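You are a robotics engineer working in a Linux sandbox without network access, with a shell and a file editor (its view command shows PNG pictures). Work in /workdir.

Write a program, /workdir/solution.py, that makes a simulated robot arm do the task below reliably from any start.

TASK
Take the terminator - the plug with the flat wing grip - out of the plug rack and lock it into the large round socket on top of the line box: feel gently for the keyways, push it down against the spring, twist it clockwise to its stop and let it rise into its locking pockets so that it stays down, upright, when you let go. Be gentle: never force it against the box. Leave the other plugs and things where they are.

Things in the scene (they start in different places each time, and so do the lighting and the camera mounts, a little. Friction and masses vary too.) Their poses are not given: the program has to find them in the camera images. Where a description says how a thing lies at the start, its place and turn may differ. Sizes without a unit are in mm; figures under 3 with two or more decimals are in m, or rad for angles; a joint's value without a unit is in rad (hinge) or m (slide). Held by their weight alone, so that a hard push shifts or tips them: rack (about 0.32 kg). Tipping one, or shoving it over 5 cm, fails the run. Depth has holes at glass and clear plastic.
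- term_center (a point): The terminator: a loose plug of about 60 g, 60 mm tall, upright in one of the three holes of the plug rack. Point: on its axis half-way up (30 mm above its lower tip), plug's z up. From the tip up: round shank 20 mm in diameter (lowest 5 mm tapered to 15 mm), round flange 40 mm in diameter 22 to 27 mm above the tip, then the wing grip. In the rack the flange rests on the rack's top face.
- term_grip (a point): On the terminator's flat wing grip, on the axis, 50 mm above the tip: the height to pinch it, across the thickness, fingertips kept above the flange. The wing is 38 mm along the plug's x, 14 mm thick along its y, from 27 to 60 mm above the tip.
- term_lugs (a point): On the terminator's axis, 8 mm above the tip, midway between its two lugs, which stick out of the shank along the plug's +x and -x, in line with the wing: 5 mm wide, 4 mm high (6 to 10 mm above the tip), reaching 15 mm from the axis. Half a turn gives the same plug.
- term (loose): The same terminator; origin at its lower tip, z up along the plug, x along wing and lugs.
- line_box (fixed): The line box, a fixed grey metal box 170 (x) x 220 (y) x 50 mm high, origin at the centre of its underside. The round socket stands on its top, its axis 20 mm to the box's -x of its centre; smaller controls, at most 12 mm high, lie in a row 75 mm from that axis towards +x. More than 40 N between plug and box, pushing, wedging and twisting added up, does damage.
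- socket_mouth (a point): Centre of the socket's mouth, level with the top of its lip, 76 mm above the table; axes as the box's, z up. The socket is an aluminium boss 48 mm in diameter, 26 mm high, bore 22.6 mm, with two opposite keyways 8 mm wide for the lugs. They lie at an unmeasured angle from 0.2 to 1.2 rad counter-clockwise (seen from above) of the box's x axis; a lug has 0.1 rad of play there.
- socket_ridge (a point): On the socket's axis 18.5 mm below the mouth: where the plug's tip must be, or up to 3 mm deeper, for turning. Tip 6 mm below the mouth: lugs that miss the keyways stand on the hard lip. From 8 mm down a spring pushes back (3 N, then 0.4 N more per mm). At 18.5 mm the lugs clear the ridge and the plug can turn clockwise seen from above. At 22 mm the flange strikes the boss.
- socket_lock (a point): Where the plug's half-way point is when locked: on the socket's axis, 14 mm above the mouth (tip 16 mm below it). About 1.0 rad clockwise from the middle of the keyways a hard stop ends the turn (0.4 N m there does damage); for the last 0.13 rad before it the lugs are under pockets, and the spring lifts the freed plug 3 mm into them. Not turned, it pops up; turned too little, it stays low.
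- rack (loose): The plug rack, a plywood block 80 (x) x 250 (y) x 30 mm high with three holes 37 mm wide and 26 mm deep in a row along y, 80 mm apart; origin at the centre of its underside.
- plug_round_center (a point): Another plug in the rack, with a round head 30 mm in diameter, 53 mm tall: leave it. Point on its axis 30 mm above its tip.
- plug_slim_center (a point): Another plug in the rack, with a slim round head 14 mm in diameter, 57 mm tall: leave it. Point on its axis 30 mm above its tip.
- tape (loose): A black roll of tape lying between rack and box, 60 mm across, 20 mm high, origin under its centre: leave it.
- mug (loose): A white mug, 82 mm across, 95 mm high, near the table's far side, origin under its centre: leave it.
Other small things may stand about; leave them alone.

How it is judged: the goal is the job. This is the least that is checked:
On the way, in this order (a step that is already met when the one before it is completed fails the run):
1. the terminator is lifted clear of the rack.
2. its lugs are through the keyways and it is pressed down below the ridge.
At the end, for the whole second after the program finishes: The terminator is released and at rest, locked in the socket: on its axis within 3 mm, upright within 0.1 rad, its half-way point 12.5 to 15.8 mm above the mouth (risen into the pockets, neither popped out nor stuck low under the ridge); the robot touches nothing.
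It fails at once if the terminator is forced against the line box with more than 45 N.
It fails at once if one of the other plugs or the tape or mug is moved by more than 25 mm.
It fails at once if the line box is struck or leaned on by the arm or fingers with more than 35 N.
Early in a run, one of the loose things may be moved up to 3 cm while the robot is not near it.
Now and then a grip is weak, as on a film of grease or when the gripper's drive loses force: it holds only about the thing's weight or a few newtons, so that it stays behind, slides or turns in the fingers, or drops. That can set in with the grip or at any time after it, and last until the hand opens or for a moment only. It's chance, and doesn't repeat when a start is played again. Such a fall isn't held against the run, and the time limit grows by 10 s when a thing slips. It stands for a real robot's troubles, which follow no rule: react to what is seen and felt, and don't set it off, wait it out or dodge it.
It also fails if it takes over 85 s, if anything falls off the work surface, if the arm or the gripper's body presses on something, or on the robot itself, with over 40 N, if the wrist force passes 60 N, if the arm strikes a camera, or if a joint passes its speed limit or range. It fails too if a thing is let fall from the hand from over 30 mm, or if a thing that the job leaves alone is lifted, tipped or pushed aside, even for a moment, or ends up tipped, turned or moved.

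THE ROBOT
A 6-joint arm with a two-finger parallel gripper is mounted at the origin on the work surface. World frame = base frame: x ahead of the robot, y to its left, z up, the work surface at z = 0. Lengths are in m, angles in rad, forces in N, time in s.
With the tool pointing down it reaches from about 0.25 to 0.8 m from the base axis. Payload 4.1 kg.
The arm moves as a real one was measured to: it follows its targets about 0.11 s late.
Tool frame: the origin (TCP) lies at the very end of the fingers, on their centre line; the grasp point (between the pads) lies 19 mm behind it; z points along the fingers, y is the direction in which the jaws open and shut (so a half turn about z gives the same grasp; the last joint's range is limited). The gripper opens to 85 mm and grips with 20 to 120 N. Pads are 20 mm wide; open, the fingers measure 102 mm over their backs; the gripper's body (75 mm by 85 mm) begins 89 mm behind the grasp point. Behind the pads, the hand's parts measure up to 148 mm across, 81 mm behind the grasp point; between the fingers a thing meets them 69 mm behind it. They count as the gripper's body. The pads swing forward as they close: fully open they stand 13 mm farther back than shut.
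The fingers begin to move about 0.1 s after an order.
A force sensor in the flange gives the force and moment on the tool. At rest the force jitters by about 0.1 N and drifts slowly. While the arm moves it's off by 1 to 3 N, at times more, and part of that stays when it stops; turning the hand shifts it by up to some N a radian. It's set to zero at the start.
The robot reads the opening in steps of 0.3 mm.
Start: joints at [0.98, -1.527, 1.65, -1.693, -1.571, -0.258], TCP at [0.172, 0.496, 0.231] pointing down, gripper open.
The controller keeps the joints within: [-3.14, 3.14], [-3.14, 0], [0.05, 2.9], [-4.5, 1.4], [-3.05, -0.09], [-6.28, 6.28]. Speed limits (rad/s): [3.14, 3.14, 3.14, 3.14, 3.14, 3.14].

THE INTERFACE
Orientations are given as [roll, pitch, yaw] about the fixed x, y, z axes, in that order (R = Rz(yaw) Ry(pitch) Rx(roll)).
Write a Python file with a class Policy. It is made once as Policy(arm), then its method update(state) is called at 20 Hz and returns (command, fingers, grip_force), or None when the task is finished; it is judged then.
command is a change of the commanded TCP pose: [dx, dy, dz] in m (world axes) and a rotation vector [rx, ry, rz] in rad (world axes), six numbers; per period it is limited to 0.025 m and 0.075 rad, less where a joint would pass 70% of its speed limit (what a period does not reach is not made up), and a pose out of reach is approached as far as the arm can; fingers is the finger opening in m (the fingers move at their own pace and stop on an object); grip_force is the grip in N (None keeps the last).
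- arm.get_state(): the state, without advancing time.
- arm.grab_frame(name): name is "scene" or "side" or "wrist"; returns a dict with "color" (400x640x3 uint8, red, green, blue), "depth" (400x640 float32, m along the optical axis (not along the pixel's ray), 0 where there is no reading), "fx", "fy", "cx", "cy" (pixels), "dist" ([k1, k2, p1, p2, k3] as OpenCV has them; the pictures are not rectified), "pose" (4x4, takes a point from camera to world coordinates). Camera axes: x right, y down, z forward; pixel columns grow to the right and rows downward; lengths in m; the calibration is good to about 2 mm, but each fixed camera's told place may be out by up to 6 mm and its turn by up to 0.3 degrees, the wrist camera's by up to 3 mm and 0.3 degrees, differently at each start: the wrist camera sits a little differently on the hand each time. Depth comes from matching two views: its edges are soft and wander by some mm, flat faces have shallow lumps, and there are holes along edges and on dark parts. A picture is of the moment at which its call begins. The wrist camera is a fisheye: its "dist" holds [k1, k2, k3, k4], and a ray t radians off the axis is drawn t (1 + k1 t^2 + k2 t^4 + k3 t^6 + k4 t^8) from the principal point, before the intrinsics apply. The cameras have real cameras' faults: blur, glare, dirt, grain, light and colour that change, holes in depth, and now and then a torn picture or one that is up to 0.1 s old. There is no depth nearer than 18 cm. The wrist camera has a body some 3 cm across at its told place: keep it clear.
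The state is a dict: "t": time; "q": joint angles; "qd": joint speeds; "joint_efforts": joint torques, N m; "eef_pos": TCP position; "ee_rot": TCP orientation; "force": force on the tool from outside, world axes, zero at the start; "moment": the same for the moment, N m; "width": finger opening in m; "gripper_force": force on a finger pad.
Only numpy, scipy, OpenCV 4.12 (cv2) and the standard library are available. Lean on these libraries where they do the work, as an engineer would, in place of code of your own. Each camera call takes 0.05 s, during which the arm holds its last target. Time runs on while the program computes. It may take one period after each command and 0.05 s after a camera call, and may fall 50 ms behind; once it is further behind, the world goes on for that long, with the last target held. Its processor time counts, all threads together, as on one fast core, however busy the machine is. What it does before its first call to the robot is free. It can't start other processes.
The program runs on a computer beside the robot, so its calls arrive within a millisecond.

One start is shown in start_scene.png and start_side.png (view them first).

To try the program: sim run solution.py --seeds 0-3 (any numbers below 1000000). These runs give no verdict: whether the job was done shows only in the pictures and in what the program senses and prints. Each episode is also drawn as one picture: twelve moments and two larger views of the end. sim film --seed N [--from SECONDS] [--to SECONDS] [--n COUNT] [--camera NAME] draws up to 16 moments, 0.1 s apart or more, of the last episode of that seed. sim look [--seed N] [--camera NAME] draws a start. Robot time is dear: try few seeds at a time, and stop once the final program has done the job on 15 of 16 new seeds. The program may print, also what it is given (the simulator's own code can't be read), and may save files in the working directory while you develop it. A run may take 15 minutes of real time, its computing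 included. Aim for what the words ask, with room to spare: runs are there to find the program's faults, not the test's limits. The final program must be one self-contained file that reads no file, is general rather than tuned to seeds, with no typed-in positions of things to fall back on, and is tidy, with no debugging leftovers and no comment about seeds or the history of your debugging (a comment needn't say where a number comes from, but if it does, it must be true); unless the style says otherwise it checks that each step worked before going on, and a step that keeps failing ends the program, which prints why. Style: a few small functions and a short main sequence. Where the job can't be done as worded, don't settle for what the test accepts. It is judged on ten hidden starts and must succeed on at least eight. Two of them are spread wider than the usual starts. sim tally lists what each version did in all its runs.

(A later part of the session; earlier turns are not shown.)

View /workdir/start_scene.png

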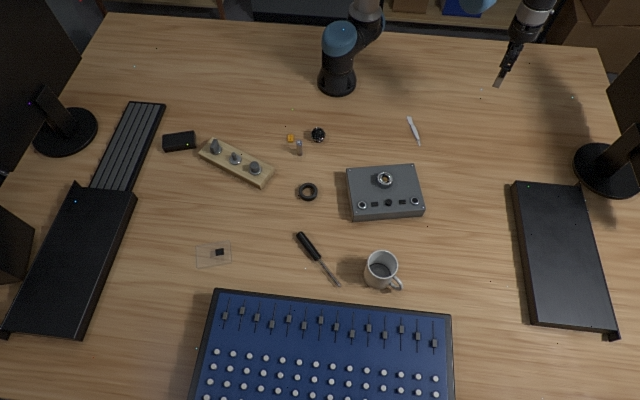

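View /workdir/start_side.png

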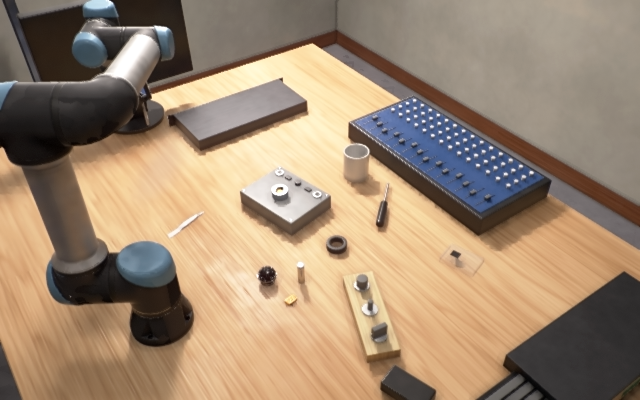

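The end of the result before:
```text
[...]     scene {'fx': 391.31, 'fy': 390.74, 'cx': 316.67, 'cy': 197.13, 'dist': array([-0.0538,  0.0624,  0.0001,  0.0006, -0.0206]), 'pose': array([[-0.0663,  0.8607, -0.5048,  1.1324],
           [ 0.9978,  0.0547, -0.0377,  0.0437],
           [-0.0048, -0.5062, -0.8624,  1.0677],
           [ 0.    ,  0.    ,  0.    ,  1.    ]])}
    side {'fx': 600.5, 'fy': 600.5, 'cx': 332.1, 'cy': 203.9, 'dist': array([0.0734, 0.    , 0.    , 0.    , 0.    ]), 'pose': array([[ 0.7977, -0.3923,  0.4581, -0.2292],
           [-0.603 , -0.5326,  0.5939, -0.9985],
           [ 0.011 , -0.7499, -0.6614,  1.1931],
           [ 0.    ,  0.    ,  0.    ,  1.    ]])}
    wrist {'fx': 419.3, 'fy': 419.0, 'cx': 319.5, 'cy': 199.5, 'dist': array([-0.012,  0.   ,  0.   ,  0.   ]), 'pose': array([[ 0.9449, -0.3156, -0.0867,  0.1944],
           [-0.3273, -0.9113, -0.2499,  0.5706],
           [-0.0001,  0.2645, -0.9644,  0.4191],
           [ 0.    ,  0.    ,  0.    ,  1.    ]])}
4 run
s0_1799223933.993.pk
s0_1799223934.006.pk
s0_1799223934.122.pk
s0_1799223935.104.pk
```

```bash
cd /workdir; cat > v0.py <<'E'
import numpy as np, cv2, pickle, glob
def cloud(f,fish=False):
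    K=np.array([[f['fx'],0,f['cx']],[0,f['fy'],f['cy']],[0,0,1]])
    u,v=np.meshgrid(np.arange(640.),np.arange(400.))
    p=np.stack([u,v],-1).reshape(-1,1,2)
    n=(cv2.fisheye.undistortPoints(p,K,f['dist']) if fish else cv2.undistortPoints(p,K,f['dist'])).reshape(-1,2)
    d=f['depth'].ravel()
    P=np.c_[n*d[:,None],d]@f['pose'][:3,:3].T+f['pose'][:3,3]
    P[d==0]=np.nan
    return P.reshape(400,640,3)
if __name__=='__main__':
  rows=[]
  for fn in sorted(glob.glob('d/s0_*'))[:3]:
    st,F=pickle.load(open(fn,'rb'))
    r=[]
    for n in('scene','side'):
        P=cloud(F[n][0])
        z=P[...,2]
        im=cv2.applyColorMap(np.nan_to_num(np.clip((z+.02)/.12,0,1)*255).astype('u1'),cv2.COLORMAP_TURBO); im[np.isnan(z)]=0
        r.append(im)
    rows.append(np.hstack(r))
  cv2.imwrite('m.png',np.vstack(rows))
E
python3 v0.py
```

View /workdir/m.png

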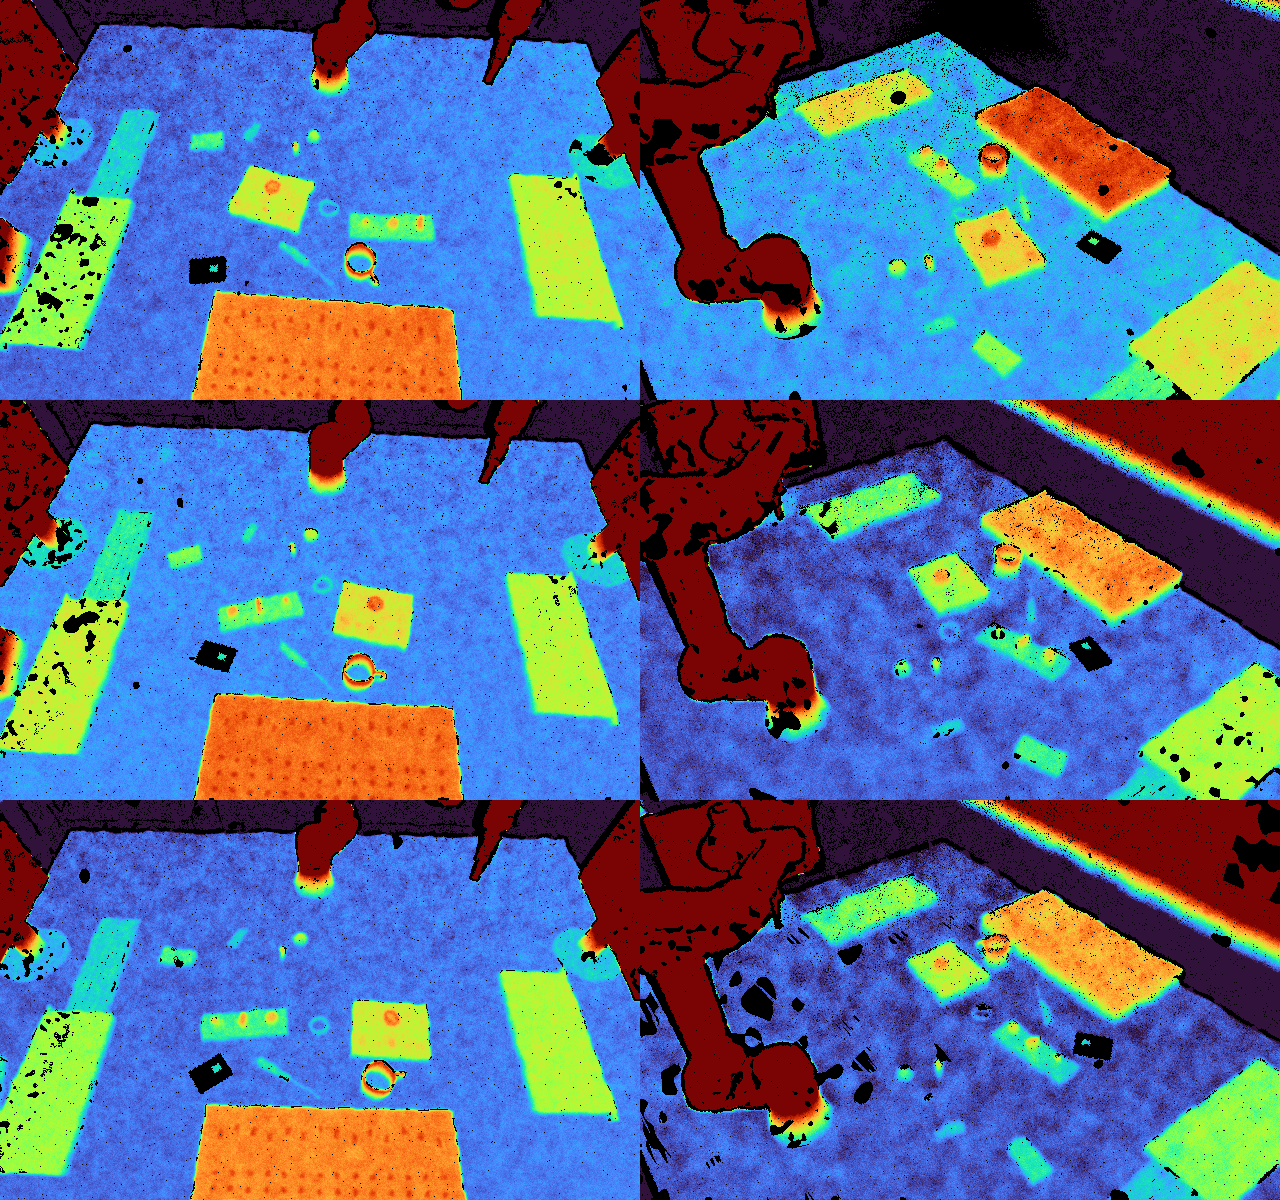

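```bash
cd /workdir; cat > base.py <<'E'
import numpy as np, cv2
from scipy.spatial.transform import Rotation
_RAYS={}
def intrinsics(f): return np.array([[f['fx'],0,f['cx']],[0,f['fy'],f['cy']],[0,0,1]])
def cloud(f):
    key=(f['fx'],f['cx'])
    if key not in _RAYS:
        u,v=np.meshgrid(np.arange(640.),np.arange(400.))
        p=np.stack([u,v],-1).reshape(-1,1,2)
        und=cv2.fisheye.undistortPoints if len(f['dist'])==4 else cv2.undistortPoints
        n=und(p,intrinsics(f),f['dist']).reshape(-1,2)
        _RAYS[key]=np.c_[n,np.ones(len(n))].astype('f4')
    d=f['depth'].ravel(); ok=d>0
    return (_RAYS[key][ok]*d[ok,None])@f['pose'][:3,:3].T+f['pose'][:3,3]
def level(P):
    P=P[(P[:,0]>.1)&(P[:,0]<.95)&(abs(P[:,1])<.6)]
    S=P[::7]; A=np.c_[S[:,:2],np.ones(len(S))]; c=np.array([0,0,np.median(S[:,2])])
    for tol in(.015,.008,.005):
        k=abs(S[:,2]-A@c)<tol; c=np.linalg.lstsq(A[k],S[k,2],rcond=None)[0]
    P[:,2]-=P[:,:2]@c[:2]+c[2]
    return P
def hmap(P,o,shape,cell):
    ij=np.floor((P[:,:2]-o)/cell+.5).astype(int)
    k=(ij>=0).all(1)&(ij<shape).all(1)
    H=np.full(shape,-1.,'f4'); np.maximum.at(H,(ij[k,0],ij[k,1]),P[k,2].astype('f4'))
    return H
def find_block(H,o,cell,size,lo,hi,top):
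    inside=np.where(H<-.5,0,np.where((H>lo)&(H<hi),1,np.where((H>=hi)&(H<top),.3,-1))).astype('f4')
    high=((H>lo)).astype('f4')
    n=int((np.hypot(*size)/2+.03)/cell); g=np.arange(-n,n+1)*cell; X,Y=np.meshgrid(g,g,indexing='ij')
    best=(-9,)
    for a in np.arange(-np.pi/2,np.pi/2,np.pi/45):
        d=np.maximum(abs(X*np.cos(a)+Y*np.sin(a))-size[0]/2,abs(-X*np.sin(a)+Y*np.cos(a))-size[1]/2)
        ki=(d<0).astype('f4'); ko=((d>.004)&(d<.025)).astype('f4')
        s=cv2.filter2D(inside,-1,ki/ki.sum(),borderType=0)-cv2.filter2D(high,-1,ko/ko.sum(),borderType=0)*1.5
        i=np.unravel_index(s.argmax(),s.shape)
        if s[i]>best[0]: best=(s[i],o+np.array(i)*cell,a)
    return best
def survey(fs):
    o=np.array([.1,-.6]);cell=.005
    H=hmap(np.vstack([level(cloud(f)) for f in fs]),o,(170,240),cell)
    return find_block(H,o,cell,(.17,.22),.038,.064,.09),find_block(H,o,cell,(.08,.25),.019,.041,.08)
def rot(a): return np.array([[np.cos(a),-np.sin(a)],[np.sin(a),np.cos(a)]])
E
python3 -c "
from base import *
import pickle,glob,time
for fn in sorted(glob.glob('d/s0_*')):
    st,F=pickle.load(open(fn,'rb'));t=time.time()
    print(survey(F['scene'][:1]),time.time()-t);print(survey(F['side'][:1]))
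"
(cat base.py; cat <<'E'
import pickle,time
class Policy:
    def __init__(s, arm):
        s.arm=arm; s.g=s.main(); s.log=[]
    def update(s, st):
        s.st=st
        if not hasattr(s,'p'): s.p=np.r_[st['eef_pos'],st['ee_rot'][2]]
        r=next(s.g,None); s.log.append((st,s.p.copy())); return r
    def move(s,goal,v=.35,w=1.2):
        a=s.p.copy(); d=np.array(goal)-a
        n=int(max(np.linalg.norm(d[:3])/v,abs(d[3])/w,.2)*1.5/.05)+1
        for i in range(1,n+1):
            u=i/n; p=a+d*(3*u*u-2*u**3); e=p-s.p; s.p=p
            yield np.r_[e[:3],0,0,e[3]],.085,None
        for i in range(8): yield np.zeros(6),.085,None
    def main(s):
        sc=s.arm.grab_frame('scene')
        box,rack=survey([sc]); print(box,rack)
        out={'scene':sc,'box':box,'rack':rack,'v':[]}
        so=box[1]+rot(box[2])@[-.02,0]
        for name,c,z,y in(('s',so,.12,np.pi/2),('s',so,.12,0),('s',so,.12,-np.pi/2),('r',rack[1],.2,0),('r',rack[1],.11,0)):
            if name=='r' and z>.15: yield from s.move(np.r_[s.p[:2],.2,s.p[3]])
            if s.p[2]>.22: yield from s.move(np.r_[c-rot(y)@[.078,0],.2,y])
            yield from s.move(np.r_[c-rot(y)@[.078,0],z,y])
            out['v'].append((name,s.st,[s.arm.grab_frame('wrist') for _ in range(3)]))
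            print(s.st['t'],s.p,s.st['eef_pos']-s.p[:3],s.st['ee_rot'],s.st['force'])
        out['log']=s.log
        pickle.dump(out,open(f'/workdir/d/s1_{time.time():.3f}.pk','wb'))
E
) > cap1.py; sim run cap1.py --seeds 3-6
```

```text
((np.float32(0.86727494), array([ 0.535, -0.14 ]), np.float64(-0.24434609527920426)), (np.float32(0.80763465), array([0.605, 0.225]), np.float64(0.03490658503988886))) 0.4044356346130371
((np.float32(0.8145647), array([ 0.54 , -0.145]), np.float64(-0.17453292519943098)), (np.float32(0.5179647), array([0.61 , 0.215]), np.float64(0.03490658503988886)))
((np.float32(0.87730056), array([0.575, 0.17 ]), np.float64(-0.17453292519943098)), (np.float32(0.8015123), array([ 0.58, -0.17]), np.float64(0.314159265358982))) 0.38118577003479004
((np.float32(0.7005888), array([0.575, 0.17 ]), np.float64(-0.17453292519943098)), (np.float32(0.6193651), array([ 0.58 , -0.175]), np.float64(0.314159265358982)))
((np.float32(0.9107064), array([0.615, 0.235]), np.float64(-0.03490658503988442)), (np.float32(0.7614655), array([ 0.6 , -0.19]), np.float64(0.10471975511966214))) 0.390155553817749
((np.float32(0.64051634), array([0.615, 0.23 ]), np.float64(-0.1047197551196577)), (np.float32(0.6875012), array([ 0.6  , -0.185]), np.float64(0.10471975511966214)))
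((np.float32(0.85541373), array([ 0.525, -0.085]), np.float64(0.10471975511966214)), (np.float32(0.77841806), array([0.495, 0.215]), np.float64(-0.31415926535897754))) 0.4046781063079834
((np.float32(0.80476296), array([ 0.525, -0.085]), np.float64(0.10471975511966214)), (np.float32(0.5659713), array([0.495, 0.215]), np.float64(-0.31415926535897754)))
seed 3: ran (14.77 s, 0.37 s of it while the program computed)
  peaks (forces smoothed over 0.04 s; joint_speed as a share of its limit): {'wrist_N': 2.35, 'joint_speed': 0.57}
  printed:
    (np.float32(0.87730056), array([0.575, 0.17 ]), np.float64(-0.17453292519943098)) (np.float32(0.8015123), array([ 0.58, -0.17]), np.float64(0.314159265358982))
    3.9667 [0.55530384 0.09547296 0.12       1.57079633] [-8.28038098e-06  2.11764666e-06  4.31413897e-06] [-3.14151838e+00  8.26938094e-05  1.57080001e+00] [-0.70252649  0.80918901 -0.55483841]
    6.5167 [0.47730384 0.17347296 0.12       0.        ] [1.88125678e-07 1.40026365e-06 1.36065726e-06] [-3.14156795e+00  9.46527455e-05  3.59996767e-05] [ 0.44593478 -2.24333796 -0.11348162]
    9.0667 [ 0.55530384  0.25147296  0.12       -1.57079633] [ 5.73585544e-08  3.98826575e-06 -4.02582412e-07] [-3.14157246e+00  9.84400200e-05 -1.57076400e+00] [-1.95953509 -1.97989973 -1.11067969]
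    12.3667 [ 0.502 -0.17   0.2    0.   ] [-8.87910201e-07 -2.83698937e-06  4.01522721e-06] [-3.14158163e+00  8.89095870e-05 -3.59979167e-05] [ 0.38087364 -1.63218057 -1.00826897]
    13.3167 [ 0.502 -0.17   0.11   0.   ] [-4.39847127e-06  3.90589556e-06  7.66668818e-06] [-3.14154522e+00  1.22406425e-04  4.67888372e-09] [ 0.00453688 -1.86048383 -0.3683248 ]
seed 4: ran (15.52 s, 0.37 s of it while the program computed)
  peaks (forces smoothed over 0.04 s; joint_speed as a share of its limit): {'wrist_N': 2.31, 'joint_speed': 0.43}
  printed:
    (np.float32(0.749044), array([ 0.465, -0.1  ]), np.float64(-0.17453292519943098)) (np.float32(0.7932067), array([0.55 , 0.175]), np.float64(-0.5235987755982974))
    4.7167 [ 0.44530384 -0.17452704  0.12        1.57079633] [-8.53187023e-06  3.77532641e-06  6.67782148e-06] [-3.14152299e+00  5.69764480e-05  1.57080000e+00] [ 1.14121492 -0.24562012  0.24242016]
    7.2667 [ 0.36730384 -0.09652704  0.12        0.        ] [6.97799244e-07 3.29703925e-07 5.85662612e-06] [-3.14157848e+00  8.84621540e-05  3.60022202e-05] [1.10391849 3.38358935 0.1268846 ]
    9.8167 [ 0.44530384 -0.01852704  0.12       -1.57079633] [4.00408224e-07 1.18260185e-06 5.69818906e-06] [-3.14156908e+00  8.96539135e-05 -1.57075200e+00] [5.44985377 3.75562507 0.49431416]
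    13.1167 [0.472 0.175 0.2   0.   ] [-3.41667488e-06  2.37854839e-06 -3.90510253e-06] [-3.14156937e+00  1.06708790e-04 -1.20004438e-05] [0.39679236 3.43486258 0.25029954]
    14.0667 [0.472 0.175 0.11  0.   ] [-7.80193914e-06  2.00226790e-06  5.50883308e-06] [-3.14157244e+00  1.42576468e-04  1.19991728e-05] [1.20708451 3.90728877 0.538709  ]
seed 5: ran (14.52 s, 0.37 s of it while the program computed)
  peaks (forces smoothed over 0.04 s; joint_speed as a share of its limit): {'wrist_N': 2.35, 'joint_speed': 0.57}
  printed:
    (np.float32(0.88800114), array([0.51 , 0.295]), np.float64(-0.24434609527920426)) (np.float32(0.7317486), array([ 0.48 , -0.145]), np.float64(-0.17453292519943098))
    3.4167 [0.49059409 0.22183844 0.12       1.57079633] [-6.78067256e-06  3.34038657e-06  9.26214566e-06] [-3.14152864e+00  1.00205659e-04  1.57078801e+00] [-0.85535026 -1.17872287  0.39479963]
    5.9667 [0.41259409 0.29983844 0.12       0.        ] [-9.48993959e-07  3.07163545e-06  3.41849033e-06] [-3.14156848e+00  9.50815949e-05  2.39988872e-05] [ 3.82357523e+00 -2.14664689e+00  2.97342692e-03]
    8.5167 [ 0.49059409  0.37783844  0.12       -1.57079633] [-1.04356801e-06  1.07659666e-06 -2.78216734e-08] [-3.14157994e+00  9.46614631e-05 -1.57077600e+00] [ 2.6155902  -4.97790255 -0.05415581]
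    12.1167 [ 0.402 -0.145  0.2    0.   ] [-6.06606251e-06  1.21328313e-06 -5.09166087e-06] [-3.14155949e+00  1.06575893e-04 -4.79961635e-05] [ 3.48823267 -0.78803144 -0.02882162]
    13.0667 [ 0.402 -0.145  0.11   0.   ] [-7.56080670e-06  8.57410150e-06  6.34115395e-06] [-3.14153727e+00  1.34902015e-04  6.51908794e-09] [ 3.42834601 -1.19707097  0.49638569]
seed 6: ran (16.17 s, 0.38 s of it while the program computed)
  peaks (forces smoothed over 0.04 s; joint_speed as a share of its limit): {'wrist_N': 2.33, 'joint_speed': 0.43}
  printed:
    (np.float32(0.857899), array([ 0.47, -0.26]), np.float64(-0.1047197551196577)) (np.float32(0.76765174), array([0.49 , 0.285]), np.float64(-0.24434609527920426))
    5.375 [ 0.45010956 -0.33590943  0.12        1.57079633] [-5.74967609e-06  7.34637404e-06  5.46535385e-06] [-3.14153657e+00  5.09340754e-05  1.57081200e+00] [-2.1192879   0.14741801  0.5245312 ]
    7.925 [ 0.37210956 -0.25790943  0.12        0.        ] [8.83025615e-08 5.06872803e-07 4.93722237e-06] [-3.14157811e+00  9.22563947e-05  3.60028463e-05] [ 2.88540739 -3.65298251  0.29868467]
    10.475 [ 0.45010956 -0.17990943  0.12       -1.57079633] [-3.41348922e-06  4.29589601e-06 -1.31485381e-06] [-3.14158050e+00  1.07467161e-04 -1.57076400e+00] [-2.36829633 -8.06951114  0.41412561]
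    13.775 [0.412 0.285 0.2   0.   ] [-4.44193970e-06  3.25790548e-06  3.91099120e-06] [-3.14157714e+00  9.04249520e-05 -1.07903153e-09] [ 1.77040188 -4.94057856  0.59339443]
    14.725 [0.412 0.285 0.11  0.   ] [-6.19772885e-06  4.35228693e-07  5.44682877e-06] [-3.14158156e+00  1.39704545e-04 -2.83906099e-09] [ 1.32526957 -3.8339555   1.15042524]
seed 3 drawn, picture: /workdir/pics/film_8_3.png
seed 4 drawn, picture: /workdir/pics/film_8_4.png
seed 5 drawn, picture: /workdir/pics/film_8_5.png
seed 6 drawn, picture: /workdir/pics/film_8_6.png
4 run
```

```bash
cd /workdir; cat > v1.py <<'E'
from base import *
import pickle,glob
rows=[];rows2=[]
for fn in sorted(glob.glob('d/s1_*')):
    o=pickle.load(open(fn,'rb'))
    r=[cv2.resize(o['v'][i][2][0]['color'][10:170,240:400,::-1],None,fx=2.5,fy=2.5,interpolation=cv2.INTER_CUBIC) for i in range(3)]
    f=o['v'][1][2][0]; d=f['depth'][10:170,240:400]
    r.append(cv2.resize(cv2.applyColorMap((np.clip((d-.2)/.08,0,1)*255).astype('u1'),cv2.COLORMAP_TURBO),None,fx=2.5,fy=2.5,interpolation=0))
    rows.append(np.hstack(r))
    f=o['v'][4][2][0]
    rows2.append(np.hstack([f['color'][...,::-1],cv2.applyColorMap((np.clip((f['depth']-.2)/.12,0,1)*255).astype('u1'),cv2.COLORMAP_TURBO)]))
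cv2.imwrite('m.png',np.vstack(rows));cv2.imwrite('m2.png',np.vstack(rows2))
E
python3 v1.py
```

View /workdir/m.png

View /workdir/m2.png

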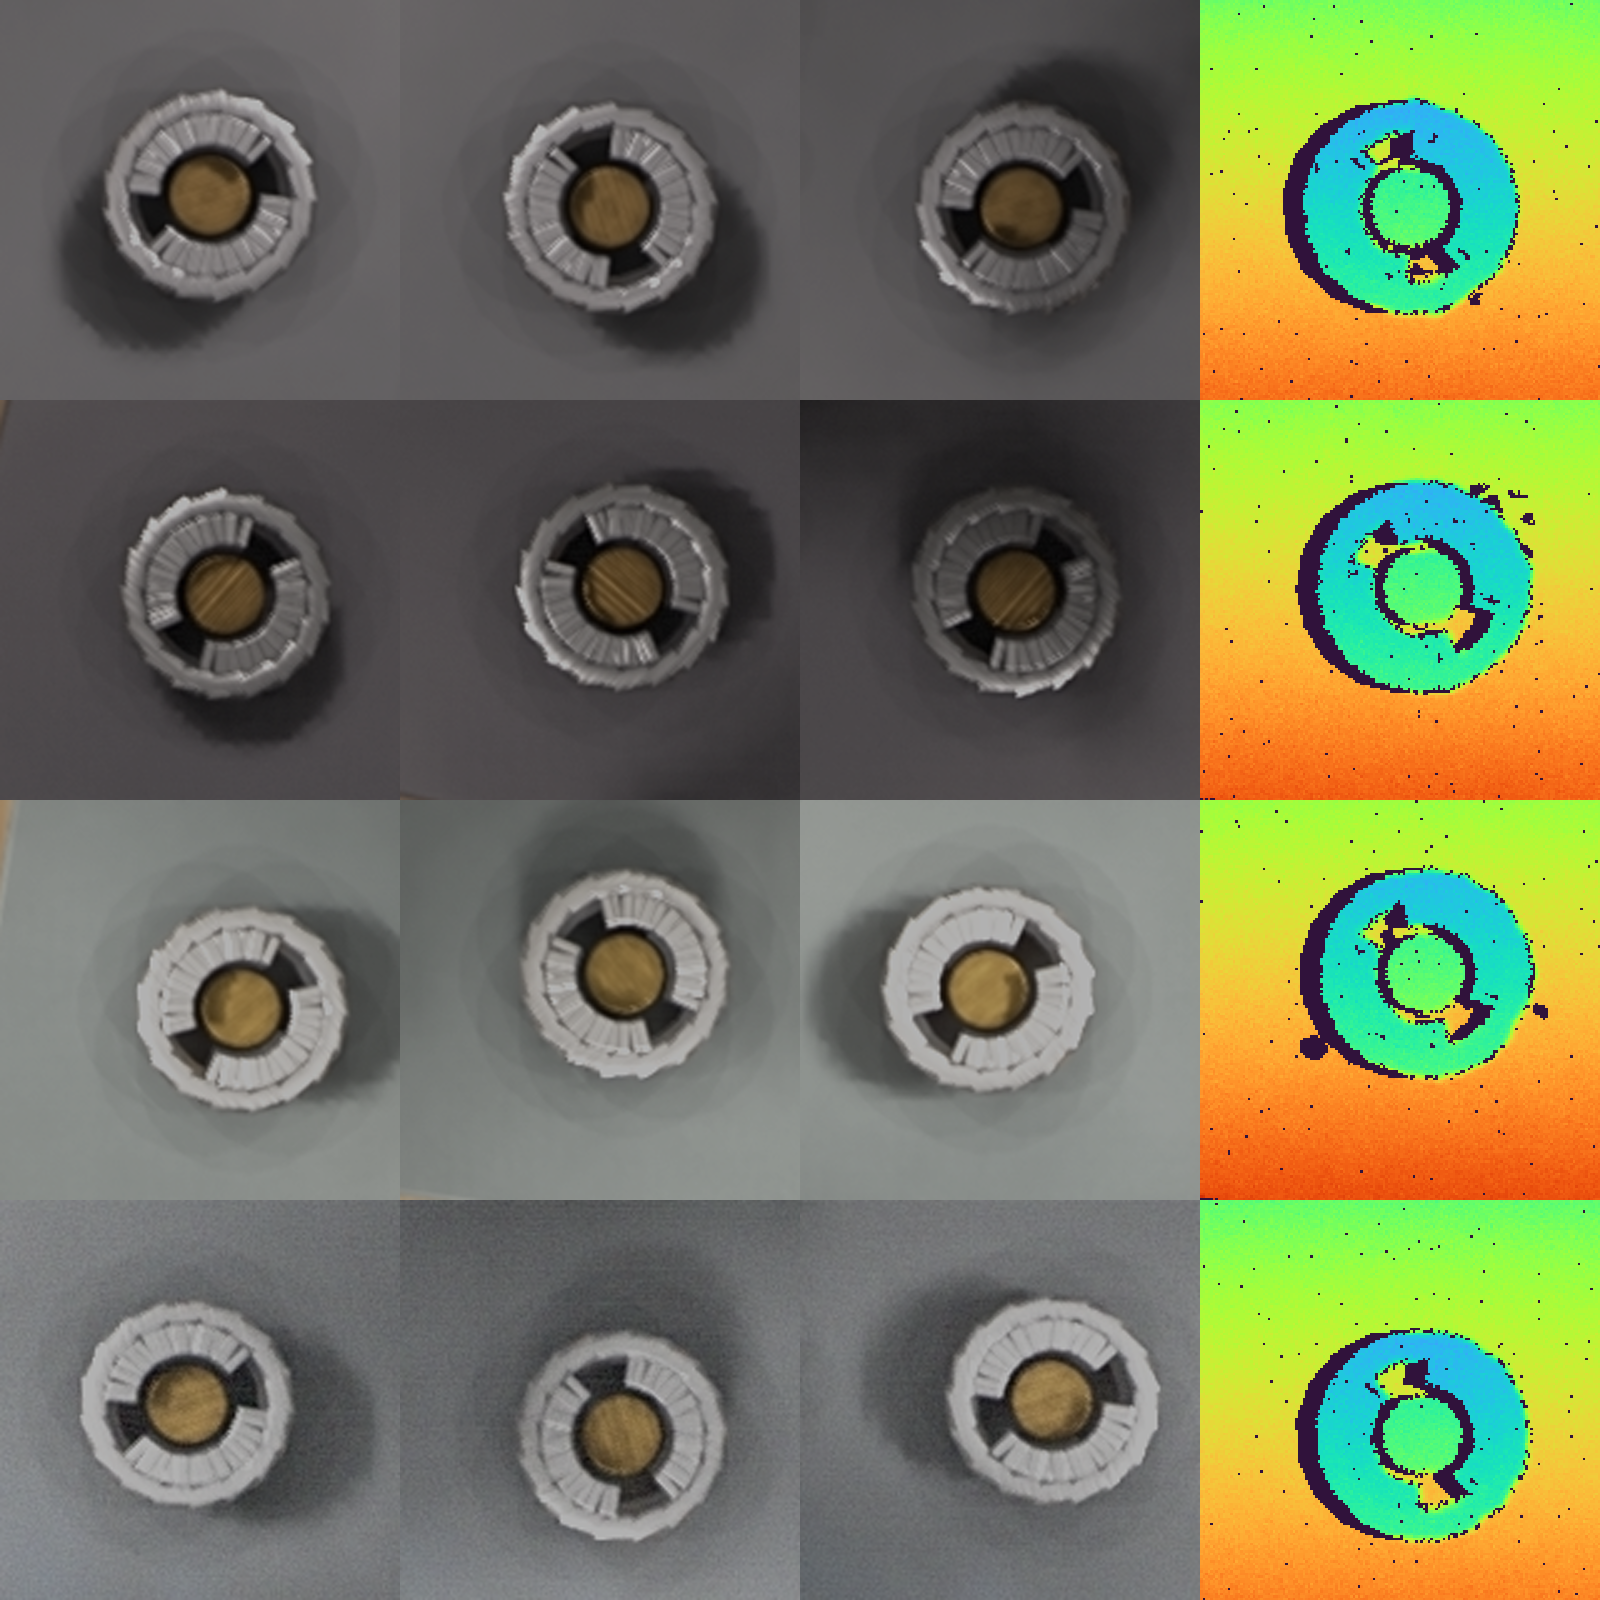

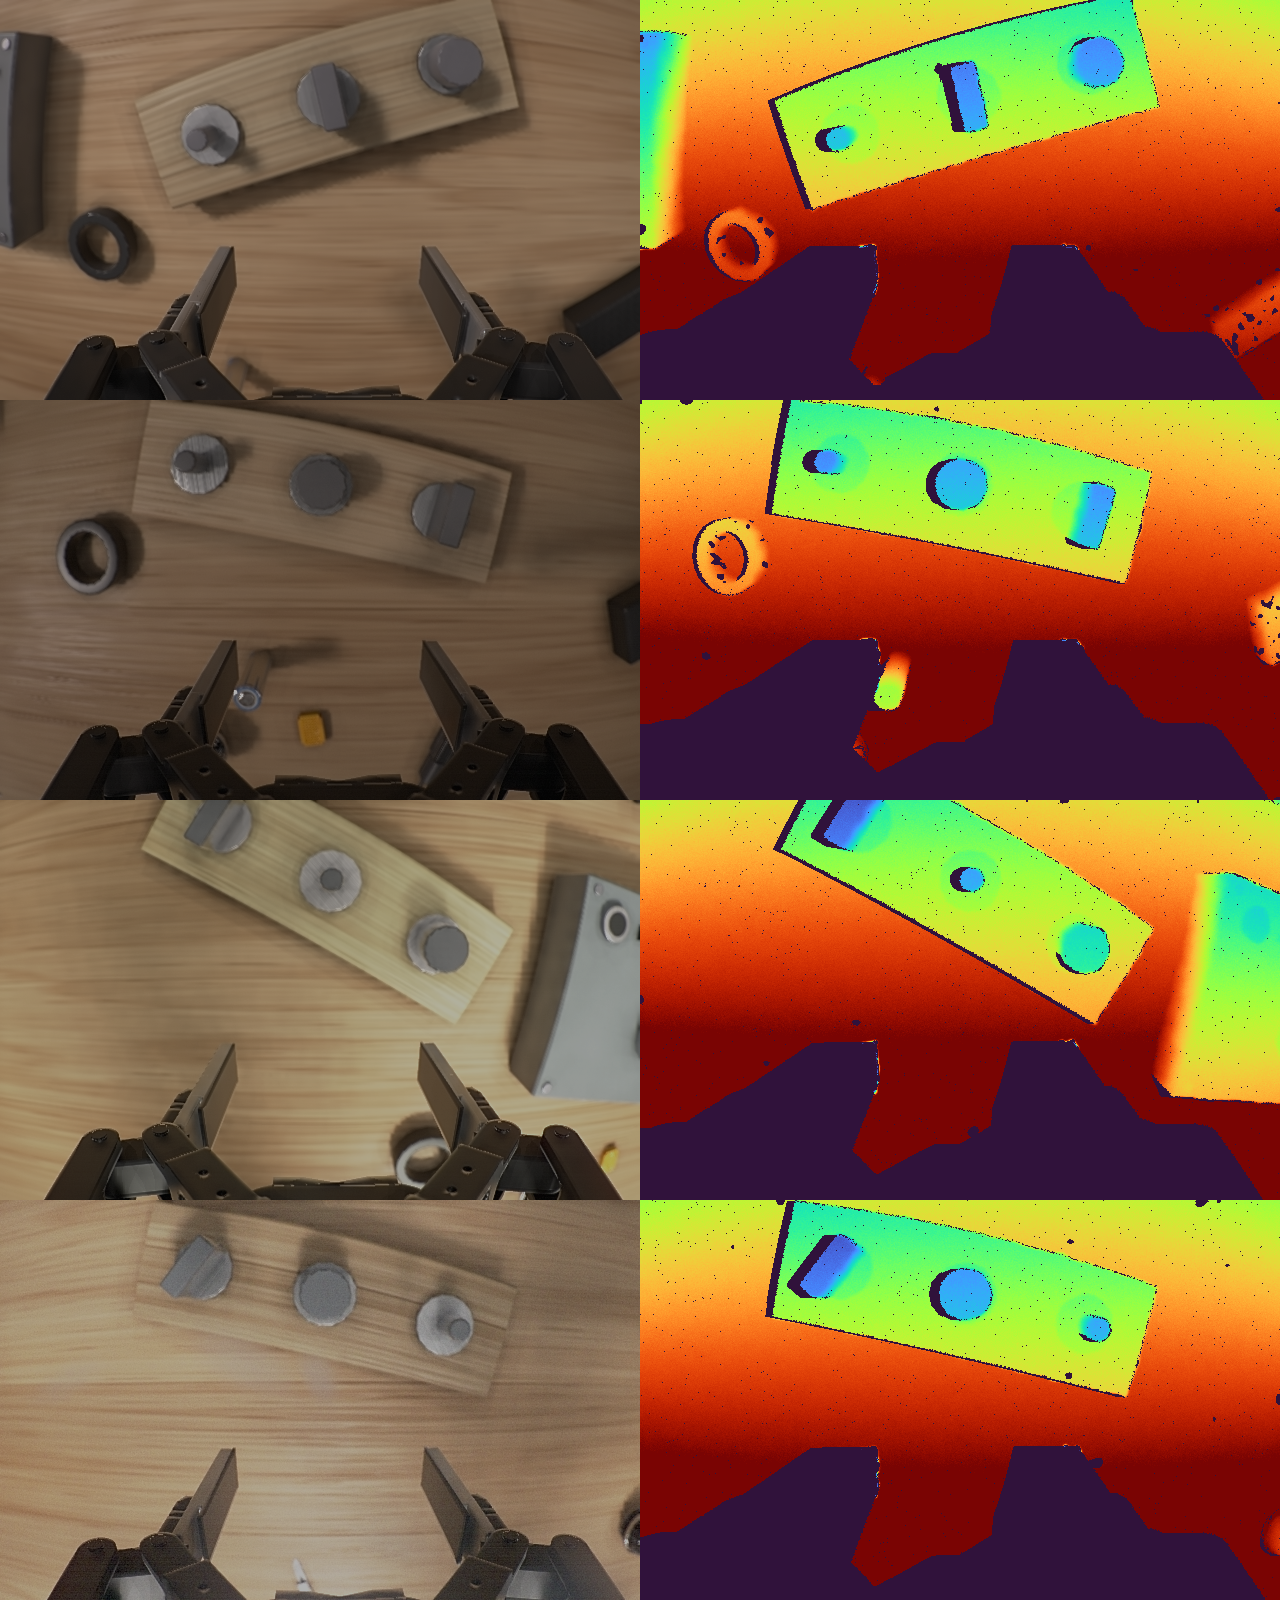

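```bash
cd /workdir; python3 -c "import matplotlib" ; cat > plot.py <<'E'
import numpy as np,cv2
def plot(t,panels,fn='m.png',W=1500,H=170):
    ims=[];cols=[(0,0,220),(0,150,0),(220,0,0),(0,0,0)]
    for name,Y in panels:
        Y=np.array(Y,float).reshape(len(t),-1); im=np.full((H,W,3),255,'u1'); lo,hi=np.nanmin(Y),np.nanmax(Y)+1e-9
        X=lambda a:60+(a-t[0])/(t[-1]-t[0])*(W-70); V=lambda y:H-10-(y-lo)/(hi-lo)*(H-20)
        for s in range(int(t[0])+1,int(t[-1])+1):
            cv2.line(im,(int(X(s)),0),(int(X(s)),H),(225,)*3); cv2.putText(im,str(s),(int(X(s)),H-2),0,.35,(0,0,0))
        for y in np.linspace(lo,hi,5):
            cv2.line(im,(60,int(V(y))),(W,int(V(y))),(225,)*3); cv2.putText(im,'%.4g'%y,(0,int(V(y))+4),0,.38,(0,0,0))
        for k in range(Y.shape[1]): cv2.polylines(im,[np.c_[X(np.array(t)),V(Y[:,k])].astype('i4')],False,cols[k%4],1,16)
        cv2.putText(im,name,(70,14),0,.5,(0,0,0)); im[-1]=0; ims.append(im)
    cv2.imwrite(fn,np.vstack(ims))
E
python3 -c "
from plot import *
import pickle,glob
o=pickle.load(open(sorted(glob.glob('d/s1_*'))[3],'rb'));L=o['log']
t=[l[0]['t'] for l in L];g=lambda k:np.array([l[0][k] for l in L])
plot(t,[('pos',g('eef_pos')),('yaw',g('ee_rot')[:,2]),('F',g('force')),('M',g('moment')),('err',g('eef_pos')-np.array([l[1][:3] for l in L]))])"
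cat > fine.py <<'E'
from base import *
def project(f,P):
    C=(P-f['pose'][:3,3])@f['pose'][:3,:3]
    return cv2.fisheye.projectPoints(C.reshape(1,-1,3),np.zeros(3),np.zeros(3),intrinsics(f),f['dist'])[0].reshape(P.shape[:-1]+(2,)).astype('f4')
def grid(half,cell):
    n=round(half/cell); g=np.arange(-n,n+1)*cell
    return np.meshgrid(g,g,indexing='ij')
def ortho(f,c,z,half,cell):
    X,Y=grid(half,cell)
    return cv2.remap(f['color'],project(f,np.stack([X+c[0],Y+c[1],np.full_like(X,z)],-1)),None,cv2.INTER_LINEAR).astype('f4')
def find_socket(f,c):
    cell=.0004
    for half,angles in ((.045,np.arange(0,np.pi,.2)),(.024,None)):
        if angles is None: angles=key+np.arange(-.2,.21,.02); cell=.0002
        im=ortho(f,c,.076,half,cell)[...,2]
        X,Y=grid(.021,cell); r=np.hypot(X,Y); th=np.arctan2(Y,X); best=(-1,)
        for a in angles:
            off=np.abs((th-a+np.pi/2)%np.pi-np.pi/2)
            d=np.minimum(r-.0113,np.maximum((off-.30)*r,r-.0188))
            T=np.clip(d/.001+.5,0,1)+.35*np.clip((.009-r)/.001+.5,0,1)
            m=r<.021; T=np.where(m,T-T[m].mean(),0).astype('f4')
            s=cv2.matchTemplate(im,T,cv2.TM_CCOEFF_NORMED,mask=m.astype('f4'))
            i=np.unravel_index(s.argmax(),s.shape)
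            if s[i]>best[0]: best=(s[i],c+(np.array(i)-(s.shape[0]-1)/2)*cell,a)
        score,c,key=best
    return best
E
python3 -c "
from fine import *
import pickle,glob,time
np.set_printoptions(precision=2,suppress=True)
for fn in sorted(glob.glob('d/s1_*')):
    o=pickle.load(open(fn,'rb'));so=o['box'][1]+rot(o['box'][2])@[-.02,0];C=[]
    for n,st,fs in o['v'][:3]:
        for f in fs[:2]:
            t=time.time();s,c,a=find_socket(f,so);P=cloud(f);r=np.linalg.norm(P[:,:2]-c,axis=1)
            print('%.2f'%s,c*1e3,'%.3f %.3f'%(a,a-o['box'][2]),'z %.1f'%(1e3*np.median(P[(r>.014)&(r<.022),2])),'%.2f'%(time.time()-t))
        C.append(c)
    m=(C[0]+C[2])/2; print('e',[rot(-y)@(c-m)*1e3 for c,y in zip(C,(np.pi/2,0,-np.pi/2))],(m-so)*1e3)
"
```

View /workdir/m.png

```text
0.88 [554.9  173.27] 0.320 0.495 z 75.5 0.33
0.88 [554.9  173.27] 0.320 0.495 z 75.5 0.30
0.88 [552.5  174.07] 0.320 0.495 z 75.8 0.31
0.88 [552.5  174.07] 0.320 0.495 z 75.7 0.30
0.85 [552.9  176.87] 0.320 0.495 z 76.2 0.30
0.85 [552.9  176.87] 0.320 0.495 z 76.1 0.29
e [array([-1.8, -1. ]), array([-1.4, -1. ]), array([-1.8, -1. ])] [-1.4  1.6]
0.86 [493.59 299.84] 0.840 1.084 z 73.4 0.32
0.86 [493.59 299.84] 0.840 1.084 z 73.4 0.31
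0.86 [492.19 297.64] 0.840 1.084 z 73.7 0.31
0.86 [492.19 297.64] 0.840 1.084 z 73.7 0.30
0.82 [489.59 298.84] 0.860 1.104 z 74.1 0.30
0.82 [489.59 298.84] 0.860 1.104 z 74.1 0.30
e [array([ 0.5, -2. ]), array([ 0.6, -1.7]), array([ 0.5, -2. ])] [ 1.  -0.5]
0.87 [451.9  -99.93] 0.700 0.875 z 71.9 0.30
0.87 [451.7  -99.93] 0.700 0.875 z 71.9 0.31
0.86 [449.7  -99.53] 0.700 0.875 z 71.8 0.30
0.86 [449.7  -99.53] 0.700 0.875 z 71.8 0.29
0.88 [450.5  -97.53] 0.720 0.895 z 72.3 0.31
0.88 [450.5  -97.53] 0.720 0.895 z 72.3 0.31
e [array([-1.2, -0.6]), array([-1.4, -0.8]), array([-1.2, -0.6])] [ 5.8 -2.2]
0.90 [ 444.51 -260.11] 0.300 0.405 z 77.4 0.31
0.90 [ 444.51 -260.31] 0.300 0.405 z 77.4 0.30
0.90 [ 440.71 -260.11] 0.300 0.405 z 77.2 0.32
0.90 [ 440.71 -260.11] 0.300 0.405 z 77.2 0.31
0.91 [ 441.11 -256.51] 0.300 0.405 z 77.6 0.30
0.91 [ 440.91 -256.51] 0.300 0.405 z 77.6 0.30
e [array([-1.9, -1.8]), array([-2. , -1.7]), array([-1.9, -1.8])] [-7.4 -0.5]
Traceback (most recent call last):
  File "<string>", line 1, in <module>
    import matplotlib
ModuleNotFoundError: No module named 'matplotlib'
```

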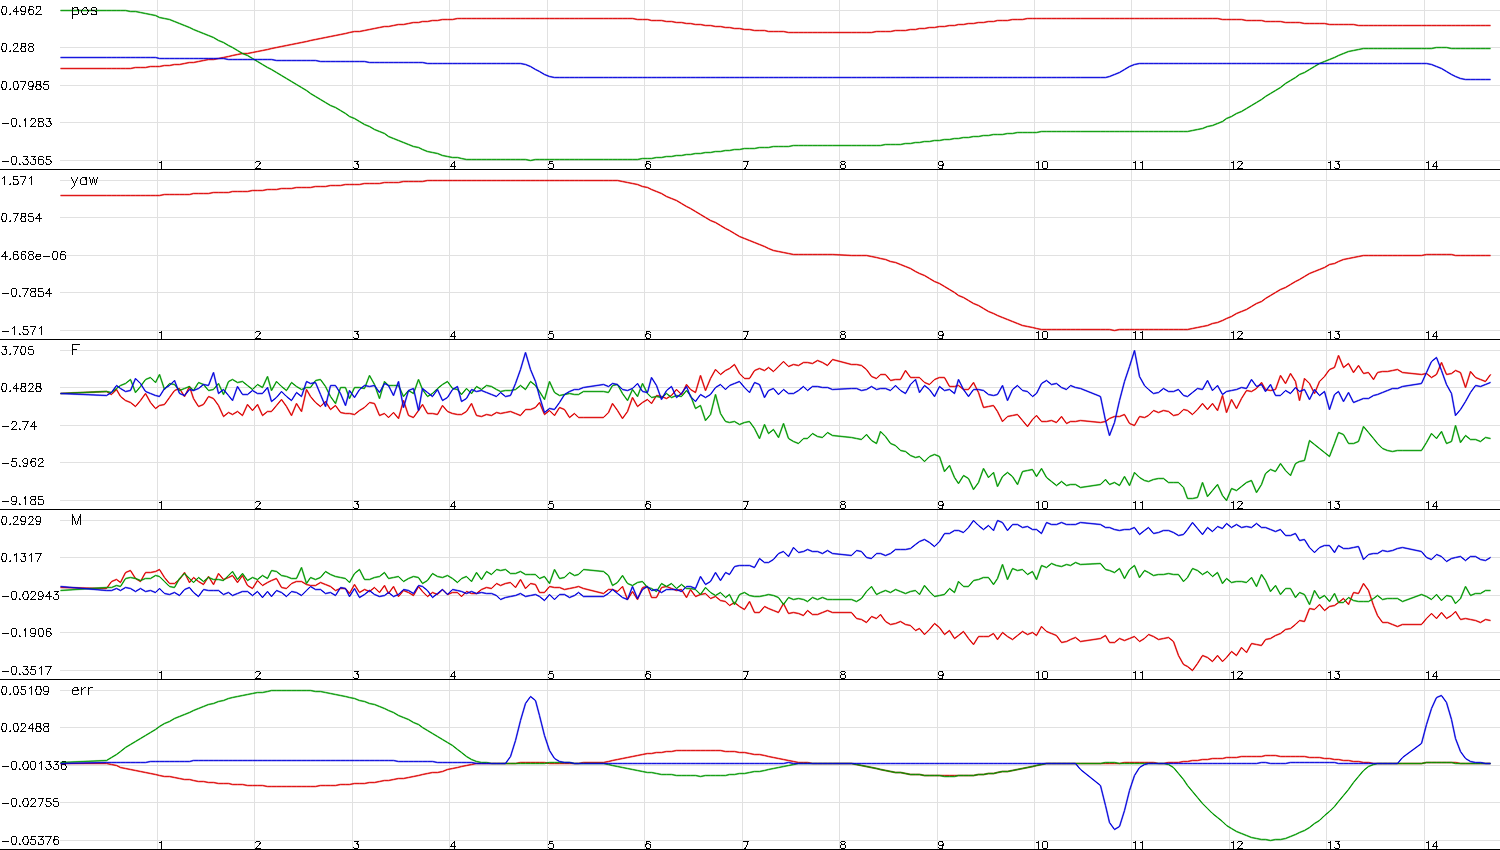

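```bash
cd /workdir; cat >> fine.py <<'E'
def find_wing(P,c,reach,top):
    cell=.001; n=round((reach+.03)/cell); o=c-n*cell
    H=hmap(P[np.abs(P[:,:2]-c).max(1)<reach+.03],o,(2*n+1,2*n+1),cell)
    M=((H>top-.013)&(H<top+.013)).astype('u1'); M=cv2.morphologyEx(M,cv2.MORPH_CLOSE,np.ones((3,3),'u1'))
    out=[]
    for k in cv2.findContours(M,cv2.RETR_EXTERNAL,cv2.CHAIN_APPROX_NONE)[0]:
        if cv2.contourArea(k)<200: continue
        (j,i),(w,h),a=cv2.minAreaRect(k); p=o+np.array([i,j])*cell
        Q=P[(np.linalg.norm(P[:,:2]-p,axis=1)<.027)&(abs(P[:,2]-top)<.013)]
        z=np.percentile(Q[:,2],70); Q=Q[Q[:,2]>z-.003,:2]
        m=Q.mean(0); ev,V=np.linalg.eigh(np.cov(Q.T)); size=np.sqrt(12*ev)
        out.append((abs(size-[.014,.038]).sum(),m,np.arctan2(V[1,1],V[0,1]),z,size))
    return min(out,key=lambda r:r[0])
def near(a,ref): return ref+(a-ref+np.pi/2)%np.pi-np.pi/2
E
(cat base.py; tail -n +2 fine.py; cat <<'E'
import pickle,time
class Policy:
    def __init__(s, arm):
        s.arm=arm; s.g=s.main(); s.log=[]; s.w=.085
    def update(s, st):
        s.st=st
        if not hasattr(s,'p'): s.p=np.r_[st['eef_pos'],st['ee_rot'][2]]
        r=next(s.g,None); s.log.append((st,s.p.copy())); return r
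    def step(s,e):
        s.p=s.p+e; yield np.r_[e[:3],0,0,e[3]],s.w,50
    def wait(s,n):
        for i in range(n): yield from s.step(np.zeros(4))
    def move(s,goal,v=.35,w=1.3):
        a=s.p.copy(); d=np.array(goal)-a
        n=int(max(np.linalg.norm(d[:3])/v,abs(d[3])/w,.3)*1.5/.05)+1
        for i in range(1,n+1):
            u=i/n; yield from s.step(a+d*(3*u*u-2*u**3)-s.p)
        yield from s.wait(7)
    def snap(s,n):
        f=s.arm.grab_frame('wrist'); s.out['v'].append((n,s.st,f)); return f
    def main(s):
        sc=s.arm.grab_frame('scene')
        box,rack=survey([sc])
        s.out=out={'scene':sc,'box':box,'rack':rack,'v':[]}
        so=box[1]+rot(box[2])@[-.02,0];C=[]
        for y in(np.pi/2,-np.pi/2):
            yield from s.move(np.r_[so-rot(y)@[.078,0],.13,y])
            _,c,key=find_socket(s.snap('s'),so);C.append(c)
        so=(C[0]+C[1])/2; e=rot(-y)@(c-so); key=near(key,.7); print(so,e,key)
        y=rack[2]
        yield from s.move(np.r_[rack[1]-rot(y)@[.06,0],.13,y])
        r=find_wing(cloud(s.snap('r')),rack[1],.13,.068); print(r,r[1]-rot(y)@e)
        y=near(r[2],key)
        yield from s.move(np.r_[r[1]-rot(y)@[.078,0],.10,y])
        r=find_wing(cloud(s.snap('r2')),r[1],.02,.068); c=r[1]-rot(y)@e;print(r,c); y=near(r[2],y)
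        s.w=.045
        yield from s.move(np.r_[c,.09,y])
        yield from s.move(np.r_[c,.039,y],v=.1); s.snap('pre')
        s.w=0; yield from s.wait(20); s.snap('grip')
        yield from s.move(np.r_[c,.13,y],v=.1); s.snap('lift')
        yield from s.move(np.r_[so,.13,key+.35]); s.snap('over')
        yield from s.move(np.r_[so,.11,key+.35]); s.snap('over2')
        F0=s.st['force']; print('t',s.st['t'])
        while s.st['force'][2]-F0[2]<3 and s.p[2]>.095: yield from s.step(np.r_[0,0,-.0002,0])
        yield from s.wait(15); s.snap('touch')
        while s.p[3]>key: yield from s.step(np.r_[0,0,0,-.01])
        yield from s.wait(10)
        while s.st['force'][2]-F0[2]<12 and s.p[2]>.0868: yield from s.step(np.r_[0,0,-.0002,0])
        yield from s.wait(10); s.snap('down'); M0=s.st['moment'][2]
        while s.st['moment'][2]-M0<.15 and s.p[3]>key-1.1: 
            yield from s.step(np.r_[0,0,0,-.01 if s.p[3]>key-.85 else -.004]); M0+=.03*(s.st['moment'][2]-M0)
        yield from s.wait(10); print('turn',key-s.p[3]); s.snap('turned')
        yield from s.move(s.p+[0,0,.002,.03])
        s.w=.045; yield from s.wait(15); s.snap('open')
        yield from s.move(np.r_[so,.14,s.p[3]],v=.1)
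        yield from s.move(np.r_[so-rot(s.p[3])@[.078,0],.14,s.p[3]])
        print(find_wing(cloud(s.snap('end')),so,.02,.12))
        out['log']=s.log; out['key']=key
        pickle.dump(out,open(f'/workdir/d/s2_{so[0]:.3f}.pk','wb'))
E
) > cap2.py; sim run cap2.py --seeds 5-6
```

```text
seed 5: ran (41.26 s, 0.81 s of it while the program computed)
  peaks (forces smoothed over 0.04 s; joint_speed as a share of its limit): {'wrist_N': 7.0, 'joint_speed': 0.54}
  printed:
    [0.49159409 0.29943844] [ 0.0004 -0.002 ] 0.8599999999999999
    (np.float64(0.003924422614992446), array([ 0.46559964, -0.2201596 ]), np.float64(2.8588707994316094), np.float64(0.06628690786234372), array([0.01268076, 0.03539482])) [ 0.46555301 -0.21812052]
    (np.float64(0.0038631423863929627), array([ 0.46583977, -0.22097857]), np.float64(2.8698565852956914), np.float64(0.06604936269933485), array([0.01272265, 0.0354142 ])) [ 0.46601359 -0.21894639]
    t 19.0083
    turn 1.098000000000001
    (np.float64(0.0034712152643757137), array([0.49235075, 0.2976637 ]), np.float64(2.9436133980780466), np.float64(0.11885787765793035), array([0.01285097, 0.03567782]))
seed 6: ran (43.41 s, 0.81 s of it while the program computed)
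  peaks (forces smoothed over 0.04 s; joint_speed as a share of its limit): {'wrist_N': 6.97, 'joint_speed': 0.51}
  printed:
    [ 0.44260956 -0.25840943] [-0.0019 -0.0017] 0.2999999999999998
    (np.float64(0.0021841040235765358), array([0.50461906, 0.36157741]), np.float64(2.3907576483535107), np.float64(0.06980532502265127), array([0.01342128, 0.03639462])) [0.50687389 0.36276726]
    (np.float64(0.003994808437210283), array([0.50385327, 0.36477451]), np.float64(2.411625654623953), np.float64(0.07022886506619544), array([0.0129153 , 0.03508989])) [0.50640223 0.36472114]
    t 21.3583
    turn 1.082000000000001
    (np.float64(0.0033572629768069163), array([ 0.44068913, -0.25840619]), np.float64(2.4035836514824993), np.float64(0.12245349278106588), array([0.01296704, 0.03567569]))
seed 5 drawn, picture: /workdir/pics/film_10_5.png
seed 6 drawn, picture: /workdir/pics/film_10_6.png
2 run
```

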